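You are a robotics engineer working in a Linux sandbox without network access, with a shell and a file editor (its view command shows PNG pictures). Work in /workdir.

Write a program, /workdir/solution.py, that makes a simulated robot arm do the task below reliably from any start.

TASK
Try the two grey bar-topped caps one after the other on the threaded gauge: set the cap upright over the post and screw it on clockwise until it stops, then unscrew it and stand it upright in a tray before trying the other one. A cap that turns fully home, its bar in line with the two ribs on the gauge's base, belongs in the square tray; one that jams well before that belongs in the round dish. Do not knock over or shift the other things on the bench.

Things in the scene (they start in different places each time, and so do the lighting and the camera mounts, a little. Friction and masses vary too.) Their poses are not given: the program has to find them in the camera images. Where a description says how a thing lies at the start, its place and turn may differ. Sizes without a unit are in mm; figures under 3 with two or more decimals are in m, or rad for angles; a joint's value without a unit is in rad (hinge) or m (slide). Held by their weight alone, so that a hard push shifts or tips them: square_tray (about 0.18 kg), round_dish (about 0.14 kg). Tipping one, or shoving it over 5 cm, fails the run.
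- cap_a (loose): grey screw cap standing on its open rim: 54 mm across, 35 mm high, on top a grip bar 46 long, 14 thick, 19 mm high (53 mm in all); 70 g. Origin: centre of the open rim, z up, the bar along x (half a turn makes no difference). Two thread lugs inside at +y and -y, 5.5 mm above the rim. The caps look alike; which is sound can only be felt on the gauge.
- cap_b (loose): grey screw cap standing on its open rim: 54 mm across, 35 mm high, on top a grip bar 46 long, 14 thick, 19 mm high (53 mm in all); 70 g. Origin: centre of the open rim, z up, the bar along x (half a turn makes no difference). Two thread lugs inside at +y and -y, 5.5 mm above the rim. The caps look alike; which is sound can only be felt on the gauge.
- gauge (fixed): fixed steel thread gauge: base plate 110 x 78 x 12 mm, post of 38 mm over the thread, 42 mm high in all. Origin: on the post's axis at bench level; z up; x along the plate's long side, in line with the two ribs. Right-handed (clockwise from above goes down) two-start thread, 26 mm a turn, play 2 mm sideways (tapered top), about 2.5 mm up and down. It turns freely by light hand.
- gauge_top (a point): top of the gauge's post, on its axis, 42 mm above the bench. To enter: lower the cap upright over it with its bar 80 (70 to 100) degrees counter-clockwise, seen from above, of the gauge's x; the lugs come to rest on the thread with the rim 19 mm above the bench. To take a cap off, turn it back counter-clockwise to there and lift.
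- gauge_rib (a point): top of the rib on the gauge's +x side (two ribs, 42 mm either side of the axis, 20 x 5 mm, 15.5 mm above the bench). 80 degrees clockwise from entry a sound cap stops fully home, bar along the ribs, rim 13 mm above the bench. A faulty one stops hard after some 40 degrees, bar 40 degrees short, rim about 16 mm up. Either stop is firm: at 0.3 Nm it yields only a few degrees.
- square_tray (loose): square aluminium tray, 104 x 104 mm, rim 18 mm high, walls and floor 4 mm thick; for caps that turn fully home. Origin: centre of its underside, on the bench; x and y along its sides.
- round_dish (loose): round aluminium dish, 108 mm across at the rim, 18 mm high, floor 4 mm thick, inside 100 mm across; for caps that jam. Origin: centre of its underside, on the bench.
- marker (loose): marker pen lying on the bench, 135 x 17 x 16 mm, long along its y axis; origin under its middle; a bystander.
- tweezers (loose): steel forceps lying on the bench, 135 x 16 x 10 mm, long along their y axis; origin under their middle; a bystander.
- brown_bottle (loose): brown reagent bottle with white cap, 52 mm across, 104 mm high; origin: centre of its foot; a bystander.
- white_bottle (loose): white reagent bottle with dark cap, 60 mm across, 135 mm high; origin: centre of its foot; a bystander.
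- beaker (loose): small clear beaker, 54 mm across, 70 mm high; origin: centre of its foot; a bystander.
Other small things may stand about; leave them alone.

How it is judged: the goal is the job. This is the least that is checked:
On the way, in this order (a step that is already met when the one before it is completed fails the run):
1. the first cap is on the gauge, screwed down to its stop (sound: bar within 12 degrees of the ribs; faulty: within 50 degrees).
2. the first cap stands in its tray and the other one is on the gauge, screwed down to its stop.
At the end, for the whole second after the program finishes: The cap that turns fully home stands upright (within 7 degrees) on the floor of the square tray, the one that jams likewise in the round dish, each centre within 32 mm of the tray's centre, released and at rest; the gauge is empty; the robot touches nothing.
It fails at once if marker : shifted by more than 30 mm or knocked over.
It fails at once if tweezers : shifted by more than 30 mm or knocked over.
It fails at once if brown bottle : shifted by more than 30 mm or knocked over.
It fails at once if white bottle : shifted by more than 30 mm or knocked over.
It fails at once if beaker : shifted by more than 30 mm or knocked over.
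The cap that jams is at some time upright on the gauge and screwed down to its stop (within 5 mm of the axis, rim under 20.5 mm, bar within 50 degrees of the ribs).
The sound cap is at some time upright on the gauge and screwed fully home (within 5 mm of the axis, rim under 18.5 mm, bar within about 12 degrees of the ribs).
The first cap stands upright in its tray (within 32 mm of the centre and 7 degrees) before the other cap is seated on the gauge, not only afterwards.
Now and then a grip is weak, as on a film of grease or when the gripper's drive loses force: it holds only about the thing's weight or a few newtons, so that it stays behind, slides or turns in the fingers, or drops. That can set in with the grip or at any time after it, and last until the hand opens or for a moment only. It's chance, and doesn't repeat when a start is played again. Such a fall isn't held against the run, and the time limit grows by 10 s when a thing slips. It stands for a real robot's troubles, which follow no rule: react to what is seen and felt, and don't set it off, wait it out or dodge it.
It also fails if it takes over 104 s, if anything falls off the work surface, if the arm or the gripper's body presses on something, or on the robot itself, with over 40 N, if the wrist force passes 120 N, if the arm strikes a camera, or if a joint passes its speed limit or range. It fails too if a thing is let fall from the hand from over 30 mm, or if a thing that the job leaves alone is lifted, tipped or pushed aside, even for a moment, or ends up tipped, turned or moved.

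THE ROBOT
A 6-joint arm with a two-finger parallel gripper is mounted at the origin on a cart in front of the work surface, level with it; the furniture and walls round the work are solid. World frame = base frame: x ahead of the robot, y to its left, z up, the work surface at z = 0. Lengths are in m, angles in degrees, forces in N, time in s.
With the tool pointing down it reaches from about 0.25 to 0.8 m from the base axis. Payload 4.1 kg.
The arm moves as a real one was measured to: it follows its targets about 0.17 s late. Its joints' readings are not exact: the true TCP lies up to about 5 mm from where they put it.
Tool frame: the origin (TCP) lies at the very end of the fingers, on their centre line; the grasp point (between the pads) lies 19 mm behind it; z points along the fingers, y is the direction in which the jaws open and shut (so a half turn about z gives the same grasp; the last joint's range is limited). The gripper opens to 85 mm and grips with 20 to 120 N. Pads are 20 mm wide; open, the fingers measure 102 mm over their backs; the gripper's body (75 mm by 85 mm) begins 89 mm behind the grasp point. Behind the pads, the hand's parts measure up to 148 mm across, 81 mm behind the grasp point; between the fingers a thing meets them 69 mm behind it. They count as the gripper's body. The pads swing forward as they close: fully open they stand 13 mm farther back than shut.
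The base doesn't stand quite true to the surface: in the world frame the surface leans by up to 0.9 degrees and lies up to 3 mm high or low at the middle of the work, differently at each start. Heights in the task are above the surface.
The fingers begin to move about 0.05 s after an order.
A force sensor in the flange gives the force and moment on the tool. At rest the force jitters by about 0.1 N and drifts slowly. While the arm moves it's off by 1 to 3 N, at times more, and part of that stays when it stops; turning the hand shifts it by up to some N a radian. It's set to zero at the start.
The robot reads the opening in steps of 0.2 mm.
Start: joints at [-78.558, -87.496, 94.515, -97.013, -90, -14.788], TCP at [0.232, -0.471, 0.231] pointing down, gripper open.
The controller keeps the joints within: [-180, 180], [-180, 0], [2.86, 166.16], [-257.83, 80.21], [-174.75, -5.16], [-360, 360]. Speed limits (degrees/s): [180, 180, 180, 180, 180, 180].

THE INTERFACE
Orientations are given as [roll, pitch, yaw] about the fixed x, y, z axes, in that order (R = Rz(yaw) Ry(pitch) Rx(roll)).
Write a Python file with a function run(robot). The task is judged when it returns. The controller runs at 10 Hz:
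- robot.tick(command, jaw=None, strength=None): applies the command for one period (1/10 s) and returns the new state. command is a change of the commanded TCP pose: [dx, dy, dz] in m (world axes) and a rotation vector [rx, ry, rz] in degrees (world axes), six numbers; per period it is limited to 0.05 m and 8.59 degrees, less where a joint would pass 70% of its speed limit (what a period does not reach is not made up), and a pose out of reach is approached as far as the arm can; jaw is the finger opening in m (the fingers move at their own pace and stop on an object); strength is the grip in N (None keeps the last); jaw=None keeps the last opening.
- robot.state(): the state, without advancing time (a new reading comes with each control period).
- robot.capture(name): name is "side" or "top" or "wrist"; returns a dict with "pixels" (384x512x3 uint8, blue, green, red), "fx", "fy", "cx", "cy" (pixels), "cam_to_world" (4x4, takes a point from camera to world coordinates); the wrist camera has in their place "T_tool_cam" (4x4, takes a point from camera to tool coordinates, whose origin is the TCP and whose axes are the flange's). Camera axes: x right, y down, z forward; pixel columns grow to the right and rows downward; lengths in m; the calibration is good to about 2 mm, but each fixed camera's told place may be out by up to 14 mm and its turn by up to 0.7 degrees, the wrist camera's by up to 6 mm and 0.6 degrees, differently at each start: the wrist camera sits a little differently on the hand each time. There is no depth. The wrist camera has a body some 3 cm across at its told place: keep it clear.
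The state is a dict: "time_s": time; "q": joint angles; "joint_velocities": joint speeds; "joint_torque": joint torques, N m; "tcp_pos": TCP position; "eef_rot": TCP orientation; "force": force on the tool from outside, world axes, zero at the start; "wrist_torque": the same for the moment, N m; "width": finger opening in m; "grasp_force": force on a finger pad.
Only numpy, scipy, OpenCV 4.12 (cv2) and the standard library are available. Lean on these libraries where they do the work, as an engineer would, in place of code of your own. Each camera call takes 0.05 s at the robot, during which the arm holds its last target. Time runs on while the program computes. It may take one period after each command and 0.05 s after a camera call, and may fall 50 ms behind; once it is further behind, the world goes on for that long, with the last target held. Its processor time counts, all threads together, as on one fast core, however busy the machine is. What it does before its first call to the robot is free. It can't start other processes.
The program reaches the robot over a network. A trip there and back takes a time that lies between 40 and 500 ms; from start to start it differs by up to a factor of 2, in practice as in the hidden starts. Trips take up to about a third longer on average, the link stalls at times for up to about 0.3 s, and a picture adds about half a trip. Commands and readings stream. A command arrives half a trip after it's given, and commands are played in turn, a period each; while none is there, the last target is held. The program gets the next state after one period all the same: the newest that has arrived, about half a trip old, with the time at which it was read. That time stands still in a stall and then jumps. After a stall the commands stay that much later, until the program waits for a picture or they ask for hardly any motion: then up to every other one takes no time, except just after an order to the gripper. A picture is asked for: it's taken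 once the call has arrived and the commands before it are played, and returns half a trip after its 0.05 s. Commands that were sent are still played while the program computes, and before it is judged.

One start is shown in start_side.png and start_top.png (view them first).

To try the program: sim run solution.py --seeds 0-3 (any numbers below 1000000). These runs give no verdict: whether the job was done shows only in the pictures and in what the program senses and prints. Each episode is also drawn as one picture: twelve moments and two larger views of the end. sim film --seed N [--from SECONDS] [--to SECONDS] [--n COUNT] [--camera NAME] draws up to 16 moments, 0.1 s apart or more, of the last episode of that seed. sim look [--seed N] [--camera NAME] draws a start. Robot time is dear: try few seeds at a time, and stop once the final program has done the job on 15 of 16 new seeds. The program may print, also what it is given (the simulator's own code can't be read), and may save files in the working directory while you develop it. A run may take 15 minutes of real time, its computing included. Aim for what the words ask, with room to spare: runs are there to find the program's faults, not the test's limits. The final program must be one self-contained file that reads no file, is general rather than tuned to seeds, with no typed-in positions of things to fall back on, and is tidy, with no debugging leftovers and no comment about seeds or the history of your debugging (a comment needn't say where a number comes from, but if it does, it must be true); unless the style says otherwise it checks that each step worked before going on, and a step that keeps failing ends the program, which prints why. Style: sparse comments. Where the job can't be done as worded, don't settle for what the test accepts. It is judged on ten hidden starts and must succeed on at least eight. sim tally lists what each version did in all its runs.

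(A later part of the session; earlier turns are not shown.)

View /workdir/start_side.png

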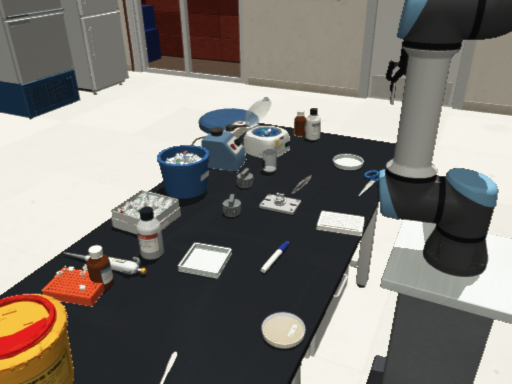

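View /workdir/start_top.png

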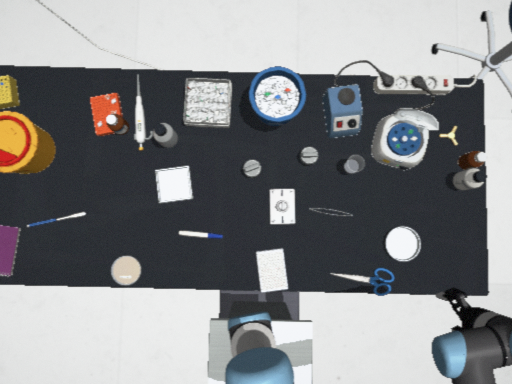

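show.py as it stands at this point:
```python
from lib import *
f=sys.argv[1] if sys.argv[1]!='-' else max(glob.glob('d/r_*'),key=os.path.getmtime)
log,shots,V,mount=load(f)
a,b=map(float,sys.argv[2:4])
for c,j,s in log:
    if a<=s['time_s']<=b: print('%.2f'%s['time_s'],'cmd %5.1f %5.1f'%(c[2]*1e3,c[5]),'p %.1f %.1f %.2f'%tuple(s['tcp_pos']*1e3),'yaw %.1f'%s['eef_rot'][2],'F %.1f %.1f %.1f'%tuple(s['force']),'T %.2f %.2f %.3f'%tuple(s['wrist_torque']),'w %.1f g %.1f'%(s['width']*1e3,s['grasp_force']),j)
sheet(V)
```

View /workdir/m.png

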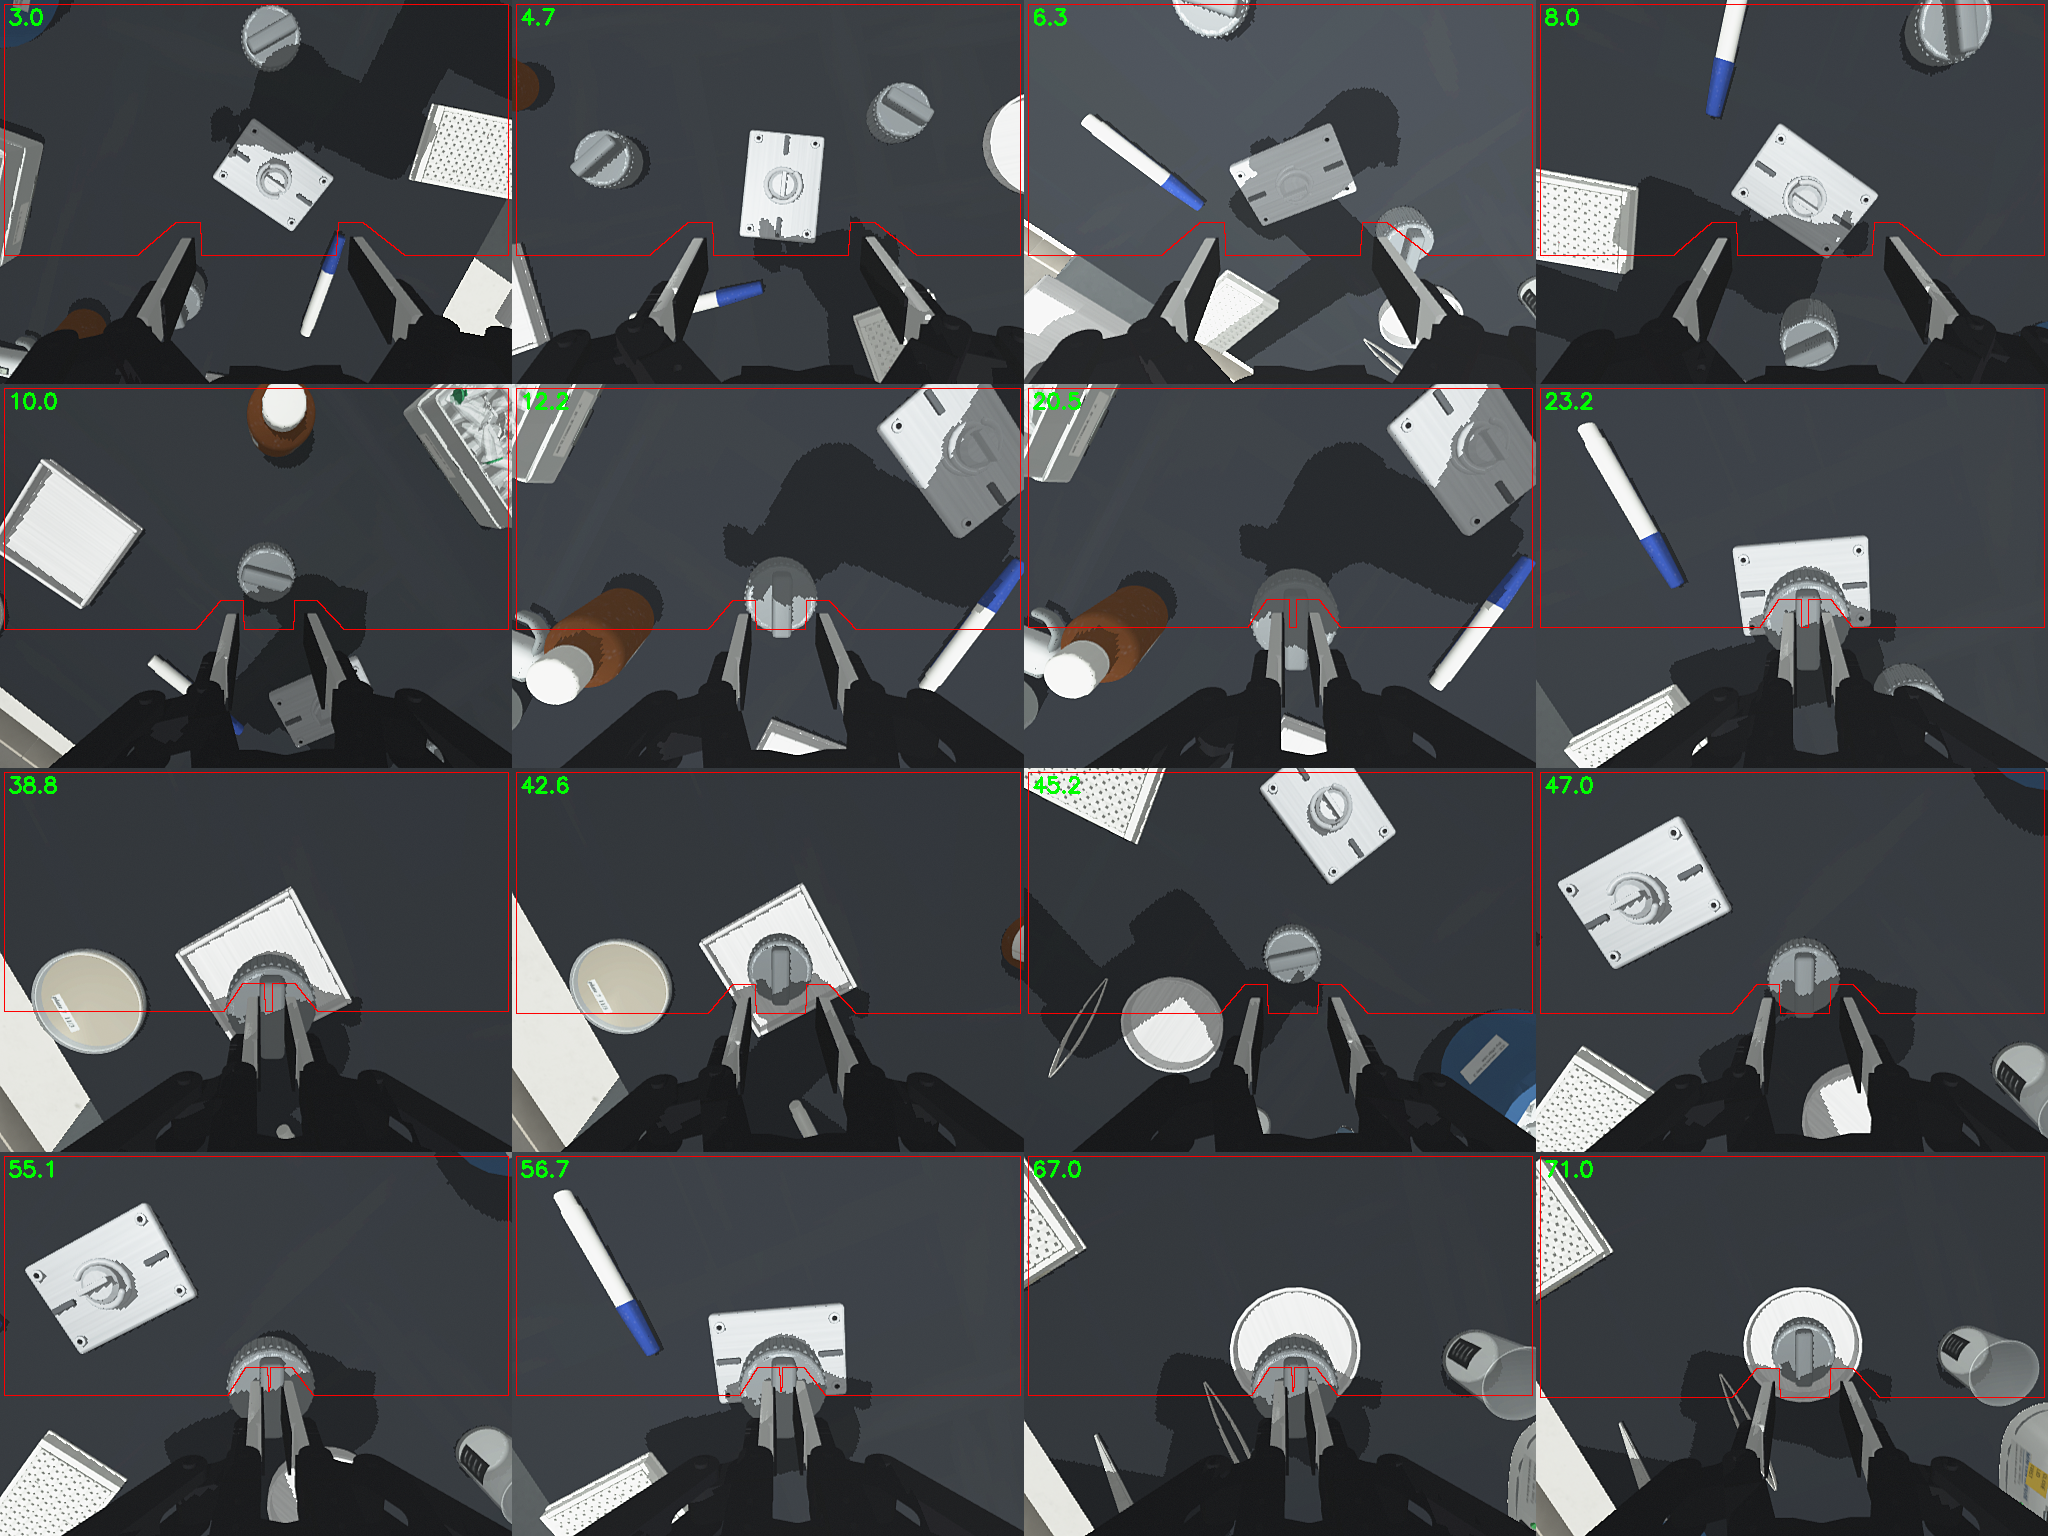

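```bash
cd /workdir; python3 show.py - 26.2 35 | cut -d' ' -f1,2,3- | awk 'NR%2==0'; echo; python3 show.py - 53.3 54.3;  python3 show.py - 56.7 65
```

```text
26.32 cmd  -0.5   0.0 p 508.1 65.6 62.26 yaw 69.5 F -11.8 -16.3 1.4 T -0.53 0.44 0.193 w 13.1 g 11.9 None
26.53 cmd  -0.5   0.0 p 508.1 65.6 61.27 yaw 69.5 F -11.5 -16.3 1.6 T -0.52 0.45 0.201 w 13.1 g 12.2 None
26.73 cmd  -0.5   0.0 p 508.1 65.6 60.35 yaw 69.5 F -11.5 -16.4 1.3 T -0.53 0.42 0.198 w 13.3 g 11.1 None
26.92 cmd   2.7   0.0 p 508.3 65.6 59.69 yaw 69.5 F -12.3 -16.5 7.0 T -0.52 0.74 0.174 w 13.5 g 11.6 None
27.13 cmd   0.2   0.0 p 508.9 65.5 59.25 yaw 69.5 F -11.6 -16.0 14.2 T -0.34 0.69 0.164 w 13.7 g 11.9 None
27.32 cmd   0.0   0.0 p 508.8 65.5 59.40 yaw 69.5 F -9.3 -16.2 3.6 T -0.59 -0.16 0.176 w 13.9 g 4.8 None
27.53 cmd   0.0   0.0 p 508.1 65.6 60.46 yaw 69.5 F -10.9 -15.9 -0.4 T -0.55 0.36 0.193 w 13.3 g 10.0 None
27.73 cmd  -0.2  -3.0 p 508.0 65.6 60.75 yaw 69.5 F -11.2 -15.9 -0.8 T -0.54 0.36 0.203 w 13.3 g 10.8 None
27.92 cmd  -0.2  -3.0 p 508.0 65.6 60.71 yaw 68.4 F -11.2 -16.0 -0.7 T -0.53 0.37 0.192 w 13.3 g 10.8 None
28.12 cmd  -0.2  -3.0 p 508.0 65.6 60.34 yaw 63.4 F -12.1 -14.8 -0.5 T -0.50 0.39 0.190 w 13.3 g 10.8 None
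28.33 cmd  -0.2  -3.0 p 508.0 65.6 59.88 yaw 57.0 F -11.7 -13.8 -0.3 T -0.48 0.39 0.179 w 13.3 g 10.8 None
28.42 cmd  -0.2  -3.0 p 508.0 65.6 59.69 yaw 54.5 F -13.0 -13.4 -0.2 T -0.45 0.39 0.175 w 13.3 g 10.8 None
28.73 cmd  -0.2  -3.0 p 508.0 65.6 59.01 yaw 45.1 F -12.9 -11.4 -0.9 T -0.38 0.42 0.163 w 13.3 g 10.8 None
28.93 cmd  -0.1  -1.0 p 508.0 65.6 58.74 yaw 41.2 F -12.6 -11.4 -0.2 T -0.37 0.43 0.160 w 13.3 g 10.8 None
29.13 cmd  -0.1  -1.0 p 508.0 65.6 58.33 yaw 35.6 F -12.6 -10.3 -0.2 T -0.34 0.42 0.155 w 13.3 g 10.8 None
29.32 cmd  -0.1  -1.0 p 508.0 65.6 58.11 yaw 32.5 F -12.8 -9.5 -0.3 T -0.31 0.42 0.140 w 13.3 g 10.8 None
29.53 cmd  -0.1  -1.0 p 508.0 65.6 57.94 yaw 30.2 F -13.3 -8.5 -1.1 T -0.29 0.44 0.146 w 13.3 g 10.8 None
29.73 cmd  -0.1  -1.0 p 508.0 65.6 57.80 yaw 28.2 F -12.4 -8.4 -0.7 T -0.29 0.40 0.132 w 13.3 g 10.8 None
29.93 cmd  -0.1  -1.0 p 508.0 65.6 57.66 yaw 26.2 F -12.6 -8.1 -0.8 T -0.27 0.43 0.138 w 13.3 g 10.8 None
30.13 cmd  -0.1  -1.0 p 508.0 65.6 57.50 yaw 24.2 F -12.7 -7.8 -0.3 T -0.25 0.41 0.130 w 13.3 g 10.8 None
30.33 cmd  -0.1  -1.0 p 508.0 65.6 57.36 yaw 22.2 F -12.4 -7.8 -0.3 T -0.25 0.39 0.132 w 13.3 g 10.8 None
30.53 cmd  -0.1  -1.0 p 508.0 65.6 57.22 yaw 20.2 F -12.3 -7.6 -0.1 T -0.25 0.41 0.126 w 13.3 g 10.8 None
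30.73 cmd  -0.1  -1.0 p 508.0 65.6 57.08 yaw 18.2 F -12.5 -6.7 -0.1 T -0.21 0.41 0.121 w 13.3 g 10.8 None
30.92 cmd  -0.2  -3.0 p 508.0 65.6 56.96 yaw 16.3 F -12.4 -6.9 -0.1 T -0.22 0.41 0.123 w 13.3 g 10.8 None
31.11 cmd  -0.2  -3.0 p 508.0 65.6 56.80 yaw 14.4 F -12.1 -6.4 -0.6 T -0.20 0.40 0.116 w 13.3 g 10.8 None
31.33 cmd  -0.2  -3.0 p 508.0 65.6 56.44 yaw 9.3 F -11.6 -5.4 0.2 T -0.19 0.38 0.103 w 13.3 g 10.8 None
31.54 cmd  -0.2  -3.0 p 508.0 65.6 55.99 yaw 3.2 F -11.1 -4.4 0.2 T -0.14 0.37 0.099 w 13.3 g 10.8 None
31.73 cmd  -0.1  -1.0 p 508.0 65.6 55.58 yaw -2.5 F -10.1 -3.4 0.2 T -0.12 0.33 0.087 w 13.3 g 10.8 None
31.82 cmd  -0.1  -1.0 p 508.0 65.6 55.41 yaw -5.0 F -9.7 -3.1 -0.0 T -0.09 0.33 0.080 w 13.3 g 10.8 None
32.12 cmd  -0.1  -1.0 p 508.0 65.6 54.93 yaw -11.6 F -9.2 -2.3 -0.2 T -0.08 0.29 0.062 w 13.3 g 10.8 None
32.33 cmd  -0.1  -1.0 p 508.0 65.6 54.78 yaw -13.7 F -9.3 -2.1 -0.6 T -0.05 0.30 0.070 w 13.3 g 10.8 None
32.53 cmd  -0.1  -1.0 p 508.0 65.6 54.62 yaw -15.8 F -8.5 -2.0 -0.8 T -0.04 0.27 0.055 w 13.3 g 10.8 None
32.73 cmd  -0.1  -1.0 p 508.1 65.6 54.55 yaw -17.8 F -8.5 -1.4 1.4 T -0.00 0.33 0.203 w 13.3 g 11.2 None
32.93 cmd   0.0   0.0 p 508.1 65.6 54.49 yaw -19.8 F -8.8 -1.8 2.5 T -0.04 0.35 0.309 w 13.3 g 15.3 None
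33.13 cmd   0.0   0.0 p 508.2 65.6 54.40 yaw -21.8 F -7.5 -0.8 2.2 T -0.03 0.26 0.247 w 14.3 g 10.9 None
33.32 cmd   0.4   5.0 p 508.2 65.6 54.40 yaw -22.4 F -7.3 -1.4 2.9 T -0.04 0.25 0.253 w 14.5 g 11.0 None
33.53 cmd   0.4   5.0 p 508.2 65.6 54.41 yaw -22.1 F -7.5 -1.1 1.5 T -0.01 0.18 0.214 w 14.5 g 9.9 None
33.72 cmd   0.4   5.0 p 508.0 65.6 54.71 yaw -16.1 F -8.4 -1.5 -0.8 T -0.05 0.29 0.065 w 13.3 g 9.1 None
33.93 cmd   0.4   5.0 p 508.0 65.6 55.47 yaw -5.7 F -9.9 -3.4 -0.8 T -0.11 0.33 0.075 w 13.3 g 10.8 None
34.12 cmd   0.4   5.0 p 508.0 65.6 56.14 yaw 3.4 F -11.1 -4.5 -0.5 T -0.15 0.37 0.096 w 13.3 g 10.8 None
34.33 cmd   0.4   5.0 p 508.0 65.6 56.89 yaw 13.8 F -11.9 -6.3 -1.6 T -0.21 0.40 0.110 w 13.3 g 10.8 None
34.39 cmd   0.4   5.0 p 508.0 65.6 57.13 yaw 17.2 F -12.6 -7.0 -1.3 T -0.23 0.39 0.116 w 13.3 g 10.8 None
34.73 cmd   0.4   5.0 p 508.0 65.6 58.34 yaw 33.8 F -12.5 -9.8 -1.1 T -0.34 0.42 0.152 w 13.3 g 10.8 None
34.93 cmd   0.4   5.0 p 508.0 65.6 59.09 yaw 44.2 F -12.5 -11.3 -1.6 T -0.40 0.41 0.160 w 13.3 g 10.8 None

53.34 cmd   0.0   0.0 p 557.4 -62.2 46.98 yaw 48.0 F -12.9 -12.2 4.1 T -0.36 0.63 0.174 w 9.8 g 51.4 0.0
53.44 cmd   0.0   0.0 p 557.4 -62.2 46.98 yaw 48.0 F -12.8 -12.0 3.9 T -0.36 0.63 0.179 w 9.8 g 51.4 0.0
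53.52 cmd   0.0   0.0 p 557.4 -62.2 46.99 yaw 48.0 F -12.6 -12.2 4.3 T -0.36 0.63 0.172 w 9.8 g 51.4 0.0
53.64 cmd   8.5   0.0 p 557.4 -62.2 46.99 yaw 48.0 F -13.1 -12.4 4.0 T -0.36 0.64 0.177 w 9.8 g 51.4 None
53.72 cmd   8.5   0.0 p 557.4 -62.2 46.99 yaw 48.0 F -13.1 -11.9 4.2 T -0.36 0.63 0.177 w 9.8 g 51.4 None
53.84 cmd   8.5   0.0 p 557.1 -62.1 47.62 yaw 48.0 F -12.3 -12.5 -1.6 T -0.41 0.42 0.170 w 9.8 g 51.0 None
53.93 cmd   8.5   0.0 p 557.1 -62.1 51.96 yaw 48.0 F -12.6 -12.6 -1.6 T -0.43 0.41 0.176 w 9.8 g 51.0 None
54.02 cmd   8.5   0.0 p 557.2 -62.1 58.60 yaw 48.0 F -12.9 -12.1 -1.2 T -0.41 0.42 0.171 w 9.8 g 51.0 None
54.14 cmd   8.5   0.0 p 557.2 -62.1 68.09 yaw 48.0 F -12.4 -12.9 -1.4 T -0.42 0.40 0.169 w 9.8 g 51.0 None
54.24 cmd   0.0   0.0 p 557.3 -62.1 76.50 yaw 48.0 F -13.0 -12.1 -0.6 T -0.41 0.43 0.175 w 9.8 g 51.0 None
56.79 cmd  -1.8   0.0 p 508.0 65.6 98.26 yaw 69.5 F -10.8 -16.2 -0.4 T -0.54 0.36 0.196 w 9.8 g 51.0 None
56.88 cmd  -1.8   0.0 p 508.0 65.6 98.25 yaw 69.5 F -11.2 -16.1 -0.6 T -0.55 0.36 0.193 w 9.8 g 51.0 None
56.99 cmd  -1.8   0.0 p 508.0 65.6 97.46 yaw 69.5 F -11.2 -16.3 -0.3 T -0.54 0.37 0.194 w 9.8 g 51.0 None
57.09 cmd  -1.8   0.0 p 508.0 65.6 96.09 yaw 69.5 F -11.6 -16.1 -0.3 T -0.54 0.38 0.201 w 9.8 g 51.0 None
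57.19 cmd  -1.8   0.0 p 508.0 65.6 94.42 yaw 69.5 F -11.2 -16.0 -0.5 T -0.54 0.37 0.197 w 9.8 g 51.0 None
57.28 cmd  -1.8   0.0 p 508.0 65.6 92.82 yaw 69.5 F -11.3 -16.1 -0.4 T -0.53 0.37 0.197 w 9.8 g 51.0 None
57.38 cmd  -1.8   0.0 p 508.0 65.6 91.03 yaw 69.5 F -11.0 -16.1 -0.8 T -0.52 0.35 0.194 w 9.8 g 51.0 None
57.49 cmd  -1.8   0.0 p 508.0 65.6 89.08 yaw 69.5 F -10.6 -16.1 -0.6 T -0.53 0.35 0.192 w 9.8 g 51.0 None
57.58 cmd  -1.8   0.0 p 508.0 65.6 87.45 yaw 69.5 F -11.1 -16.2 -0.7 T -0.54 0.37 0.192 w 9.8 g 51.0 None
57.67 cmd  -1.8   0.0 p 508.0 65.6 85.94 yaw 69.5 F -11.9 -16.2 -0.3 T -0.54 0.38 0.194 w 9.8 g 51.0 None
57.79 cmd  -2.6   0.0 p 508.0 65.6 83.95 yaw 69.5 F -11.0 -16.4 -0.1 T -0.54 0.36 0.186 w 9.8 g 51.0 None
57.89 cmd  -2.6   0.0 p 508.0 65.6 82.17 yaw 69.5 F -11.0 -16.0 -0.4 T -0.53 0.36 0.191 w 9.8 g 51.0 None
57.99 cmd  -2.6   0.0 p 508.0 65.6 80.16 yaw 69.5 F -11.1 -15.5 -0.6 T -0.52 0.36 0.191 w 9.8 g 51.0 None
58.08 cmd  -2.6   0.0 p 508.0 65.6 78.18 yaw 69.5 F -11.2 -15.7 -0.2 T -0.53 0.36 0.182 w 9.8 g 51.0 None
58.19 cmd  -2.6   0.0 p 508.0 65.6 75.26 yaw 69.5 F -11.8 -15.9 -0.1 T -0.54 0.38 0.193 w 9.8 g 51.0 None
58.29 cmd  -0.5   0.0 p 508.0 65.6 72.72 yaw 69.5 F -12.0 -16.3 -0.0 T -0.54 0.38 0.200 w 9.8 g 51.0 None
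58.39 cmd  -0.5   0.0 p 508.0 65.6 70.15 yaw 69.5 F -10.9 -15.7 -0.4 T -0.53 0.36 0.194 w 9.8 g 51.0 None
58.48 cmd  -0.5   0.0 p 508.0 65.6 68.31 yaw 69.5 F -10.8 -16.1 -0.5 T -0.52 0.36 0.182 w 9.8 g 51.0 None
58.58 cmd  -0.5   0.0 p 508.0 65.6 67.31 yaw 69.5 F -10.8 -15.5 -0.5 T -0.53 0.36 0.193 w 9.8 g 51.0 None
58.69 cmd  -0.5   0.0 p 508.1 65.6 66.65 yaw 69.5 F -12.2 -15.7 3.5 T -0.51 0.61 0.190 w 9.8 g 51.3 None
58.77 cmd   1.9   0.0 p 508.3 65.6 66.49 yaw 69.5 F -12.0 -15.5 6.4 T -0.48 0.73 0.172 w 9.8 g 51.6 None
58.89 cmd   0.5   0.0 p 508.6 65.5 66.24 yaw 69.5 F -12.0 -15.3 10.4 T -0.42 0.75 0.169 w 9.8 g 52.0 None
58.98 cmd   0.2   0.0 p 508.6 65.5 66.34 yaw 69.5 F -10.8 -15.2 5.1 T -0.44 0.22 0.178 w 9.8 g 51.5 None
59.10 cmd   0.0   0.0 p 508.1 65.6 66.86 yaw 69.5 F -11.3 -15.9 -0.7 T -0.55 0.35 0.197 w 9.8 g 51.0 None
59.19 cmd   0.0   0.0 p 508.0 65.6 67.23 yaw 69.5 F -11.2 -15.7 -0.7 T -0.53 0.37 0.194 w 9.8 g 51.0 None
59.29 cmd  -0.2  -3.0 p 508.0 65.6 67.50 yaw 69.5 F -11.4 -15.6 -0.9 T -0.53 0.37 0.191 w 9.8 g 51.0 None
59.38 cmd  -0.2  -3.0 p 508.0 65.6 67.59 yaw 69.5 F -11.0 -15.5 -0.9 T -0.53 0.34 0.187 w 9.8 g 51.0 None
59.50 cmd  -0.2  -3.0 p 508.0 65.6 67.55 yaw 68.4 F -11.3 -16.2 -0.8 T -0.53 0.36 0.195 w 9.8 g 51.0 None
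59.59 cmd  -0.2  -3.0 p 508.0 65.6 67.40 yaw 66.3 F -11.4 -15.7 -0.4 T -0.51 0.36 0.188 w 9.8 g 51.0 None
59.69 cmd  -0.2  -3.0 p 508.0 65.6 67.20 yaw 63.6 F -10.7 -14.3 -1.2 T -0.50 0.36 0.186 w 9.8 g 51.0 None
59.80 cmd  -0.2  -3.0 p 508.0 65.6 66.98 yaw 60.4 F -12.7 -14.8 -0.8 T -0.48 0.40 0.191 w 9.8 g 51.0 None
59.89 cmd  -0.2  -3.0 p 508.0 65.6 66.77 yaw 57.7 F -11.8 -14.6 -1.1 T -0.48 0.39 0.188 w 9.8 g 51.0 None
59.98 cmd  -0.2  -3.0 p 508.0 65.6 66.57 yaw 55.0 F -12.1 -13.9 -0.7 T -0.47 0.39 0.179 w 9.8 g 51.0 None
60.09 cmd  -0.2  -3.0 p 508.0 65.6 66.34 yaw 51.7 F -11.9 -13.3 -1.2 T -0.43 0.40 0.172 w 9.8 g 51.0 None
60.18 cmd  -0.2  -3.0 p 508.0 65.6 66.14 yaw 49.0 F -12.8 -12.2 -0.6 T -0.40 0.43 0.173 w 9.8 g 51.0 None
60.29 cmd  -0.2  -3.0 p 508.0 65.6 65.91 yaw 45.7 F -13.1 -11.5 -0.5 T -0.39 0.43 0.166 w 9.8 g 51.0 None
60.38 cmd  -0.2  -3.0 p 508.0 65.6 65.71 yaw 43.0 F -12.8 -11.0 -1.5 T -0.37 0.42 0.160 w 9.8 g 51.0 None
60.49 cmd  -0.1  -1.0 p 508.0 65.6 65.47 yaw 39.7 F -12.6 -10.5 -0.8 T -0.37 0.41 0.155 w 9.8 g 51.0 None
60.58 cmd  -0.1  -1.0 p 508.0 65.6 65.28 yaw 37.0 F -13.0 -10.3 -0.7 T -0.35 0.44 0.155 w 9.8 g 51.0 None
60.70 cmd  -0.1  -1.0 p 508.0 65.6 65.07 yaw 34.2 F -12.9 -10.1 -0.6 T -0.33 0.43 0.154 w 9.8 g 51.0 None
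60.79 cmd  -0.1  -1.0 p 508.0 65.6 64.97 yaw 32.8 F -12.2 -9.5 -0.8 T -0.32 0.40 0.142 w 9.8 g 51.0 None
60.88 cmd  -0.1  -1.0 p 508.0 65.6 64.90 yaw 31.8 F -12.5 -9.8 -0.5 T -0.32 0.41 0.150 w 9.8 g 51.0 None
60.99 cmd  -0.1  -1.0 p 508.0 65.6 64.82 yaw 30.6 F -11.9 -9.6 -0.2 T -0.31 0.40 0.135 w 9.8 g 51.0 None
61.09 cmd  -0.1  -1.0 p 508.0 65.6 64.74 yaw 29.6 F -12.9 -9.8 -0.7 T -0.31 0.42 0.143 w 9.8 g 51.0 None
61.17 cmd  -0.1  -1.0 p 508.0 65.6 64.68 yaw 28.7 F -12.8 -9.0 -0.7 T -0.30 0.42 0.147 w 9.8 g 51.0 None
61.29 cmd  -0.1  -1.0 p 508.0 65.6 64.58 yaw 27.6 F -12.4 -8.9 -0.5 T -0.29 0.42 0.140 w 9.8 g 51.0 None
61.39 cmd  -0.1  -1.0 p 508.0 65.6 64.53 yaw 26.6 F -13.0 -8.3 -0.1 T -0.26 0.43 0.144 w 9.8 g 51.0 None
61.48 cmd  -0.1  -1.0 p 508.0 65.6 64.45 yaw 25.7 F -12.7 -7.9 -0.6 T -0.26 0.43 0.133 w 9.8 g 51.0 None
61.59 cmd  -0.1  -1.0 p 508.0 65.6 64.37 yaw 24.6 F -12.9 -7.7 -1.1 T -0.26 0.42 0.137 w 9.8 g 51.0 None
61.70 cmd  -0.1  -1.0 p 508.0 65.6 64.32 yaw 23.5 F -12.8 -7.9 -0.9 T -0.25 0.46 0.163 w 9.8 g 51.0 None
61.79 cmd  -0.1  -1.0 p 508.0 65.6 64.29 yaw 22.6 F -12.9 -7.2 0.5 T -0.23 0.54 0.216 w 9.8 g 51.1 None
61.89 cmd  -0.1  -1.0 p 508.1 65.6 64.26 yaw 21.6 F -12.5 -6.7 1.8 T -0.21 0.66 0.306 w 9.8 g 51.2 None
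61.99 cmd   0.0   0.0 p 508.1 65.6 64.24 yaw 20.6 F -12.7 -6.8 2.2 T -0.22 0.74 0.407 w 9.8 g 51.3 None
62.07 cmd   0.0   0.0 p 508.1 65.6 64.22 yaw 19.8 F -13.3 -6.8 3.6 T -0.21 0.84 0.485 w 9.8 g 51.5 None
62.18 cmd   0.0   0.0 p 508.1 65.6 64.20 yaw 19.0 F -14.1 -7.1 4.2 T -0.23 0.95 0.576 w 9.8 g 51.7 None
62.28 cmd   0.1   0.0 p 508.1 65.6 64.22 yaw 18.7 F -14.4 -7.0 4.3 T -0.23 0.96 0.590 w 9.8 g 51.7 None
62.40 cmd   0.1   0.0 p 508.1 65.6 64.23 yaw 18.6 F -14.2 -6.9 3.9 T -0.24 0.91 0.594 w 9.8 g 51.7 None
62.49 cmd   0.4   5.0 p 508.1 65.6 64.24 yaw 18.5 F -13.9 -7.1 3.4 T -0.25 0.83 0.596 w 9.8 g 51.6 None
62.57 cmd   0.4   5.0 p 508.1 65.6 64.25 yaw 18.5 F -14.2 -7.1 2.5 T -0.27 0.75 0.596 w 9.8 g 51.6 None
62.68 cmd   0.4   5.0 p 508.1 65.6 64.29 yaw 19.9 F -11.8 -7.5 -1.1 T -0.28 0.32 0.315 w 9.8 g 51.0 None
62.79 cmd   0.4   5.0 p 508.0 65.6 64.51 yaw 23.8 F -12.3 -7.9 -0.3 T -0.25 0.40 0.127 w 9.8 g 51.0 None
62.88 cmd   0.4   5.0 p 508.0 65.6 64.88 yaw 28.0 F -12.5 -8.3 -0.7 T -0.27 0.42 0.131 w 9.8 g 51.0 None
62.99 cmd   0.4   5.0 p 508.0 65.6 65.28 yaw 33.2 F -13.1 -9.4 -1.0 T -0.31 0.42 0.151 w 9.8 g 51.0 None
63.09 cmd   0.4   5.0 p 508.0 65.6 65.63 yaw 38.2 F -12.7 -10.0 -0.3 T -0.35 0.42 0.150 w 9.8 g 51.0 None
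63.18 cmd   0.4   5.0 p 508.0 65.6 65.96 yaw 42.7 F -12.7 -11.1 -1.0 T -0.39 0.41 0.166 w 9.8 g 51.0 None
63.28 cmd   0.4   5.0 p 508.0 65.6 66.34 yaw 47.7 F -11.9 -12.4 -1.2 T -0.41 0.40 0.163 w 9.8 g 51.0 None
63.38 cmd   0.4   5.0 p 508.0 65.6 66.67 yaw 52.3 F -12.4 -12.9 -0.6 T -0.44 0.41 0.176 w 9.8 g 51.0 None
63.49 cmd   0.1   1.0 p 508.0 65.6 67.08 yaw 58.2 F -12.1 -14.5 -0.8 T -0.49 0.40 0.183 w 9.8 g 51.0 None
63.58 cmd   0.0   0.0 p 508.0 65.6 67.42 yaw 62.7 F -11.4 -14.7 -1.1 T -0.49 0.36 0.191 w 9.8 g 51.0 None
63.68 cmd   0.0   0.0 p 508.0 65.6 67.71 yaw 66.6 F -11.0 -16.0 -1.2 T -0.53 0.36 0.195 w 9.8 g 51.0 None
63.79 cmd   0.0   0.0 p 508.0 65.6 67.84 yaw 68.6 F -11.1 -15.8 -1.5 T -0.54 0.36 0.196 w 9.8 g 51.0 None
63.88 cmd   1.2   0.0 p 508.0 65.6 67.90 yaw 69.2 F -11.0 -15.9 -1.4 T -0.53 0.36 0.194 w 9.8 g 51.0 None
63.97 cmd   1.2   0.0 p 508.0 65.6 67.89 yaw 69.4 F -10.8 -16.1 -1.2 T -0.53 0.35 0.193 w 9.8 g 51.0 None
64.09 cmd   1.2   0.0 p 508.0 65.6 68.25 yaw 69.5 F -11.1 -16.4 -1.2 T -0.54 0.36 0.190 w 9.8 g 51.0 None
64.18 cmd   1.2   0.0 p 508.0 65.6 69.06 yaw 69.5 F -11.7 -16.1 -1.3 T -0.54 0.37 0.194 w 9.8 g 51.0 None
64.28 cmd   1.2   0.0 p 508.0 65.6 70.08 yaw 69.5 F -11.5 -16.3 -1.2 T -0.55 0.38 0.199 w 9.8 g 51.0 None
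64.38 cmd   4.6   0.0 p 508.0 65.6 71.33 yaw 69.5 F -11.6 -16.4 -0.3 T -0.55 0.37 0.195 w 9.8 g 51.0 None
64.49 cmd   4.6   0.0 p 508.0 65.6 72.62 yaw 69.5 F -11.3 -16.0 -1.1 T -0.53 0.36 0.193 w 9.8 g 51.0 None
64.59 cmd   4.6   0.0 p 507.9 65.6 74.83 yaw 69.5 F -11.4 -16.2 -1.6 T -0.54 0.37 0.194 w 9.8 g 51.0 None
64.69 cmd   4.6   0.0 p 508.0 65.6 78.60 yaw 69.5 F -10.8 -15.7 -1.5 T -0.54 0.35 0.197 w 9.8 g 51.0 None
64.79 cmd   4.6   0.0 p 508.0 65.6 82.97 yaw 69.5 F -11.0 -16.1 -0.9 T -0.54 0.37 0.193 w 9.8 g 51.0 None
64.89 cmd   4.6   0.0 p 508.0 65.6 87.54 yaw 69.5 F -11.4 -15.7 -1.4 T -0.55 0.37 0.190 w 9.8 g 51.0 None
64.98 cmd  -0.0   0.0 p 508.0 65.6 91.77 yaw 69.5 F -11.1 -16.6 -1.4 T -0.55 0.36 0.194 w 9.8 g 51.0 None
```

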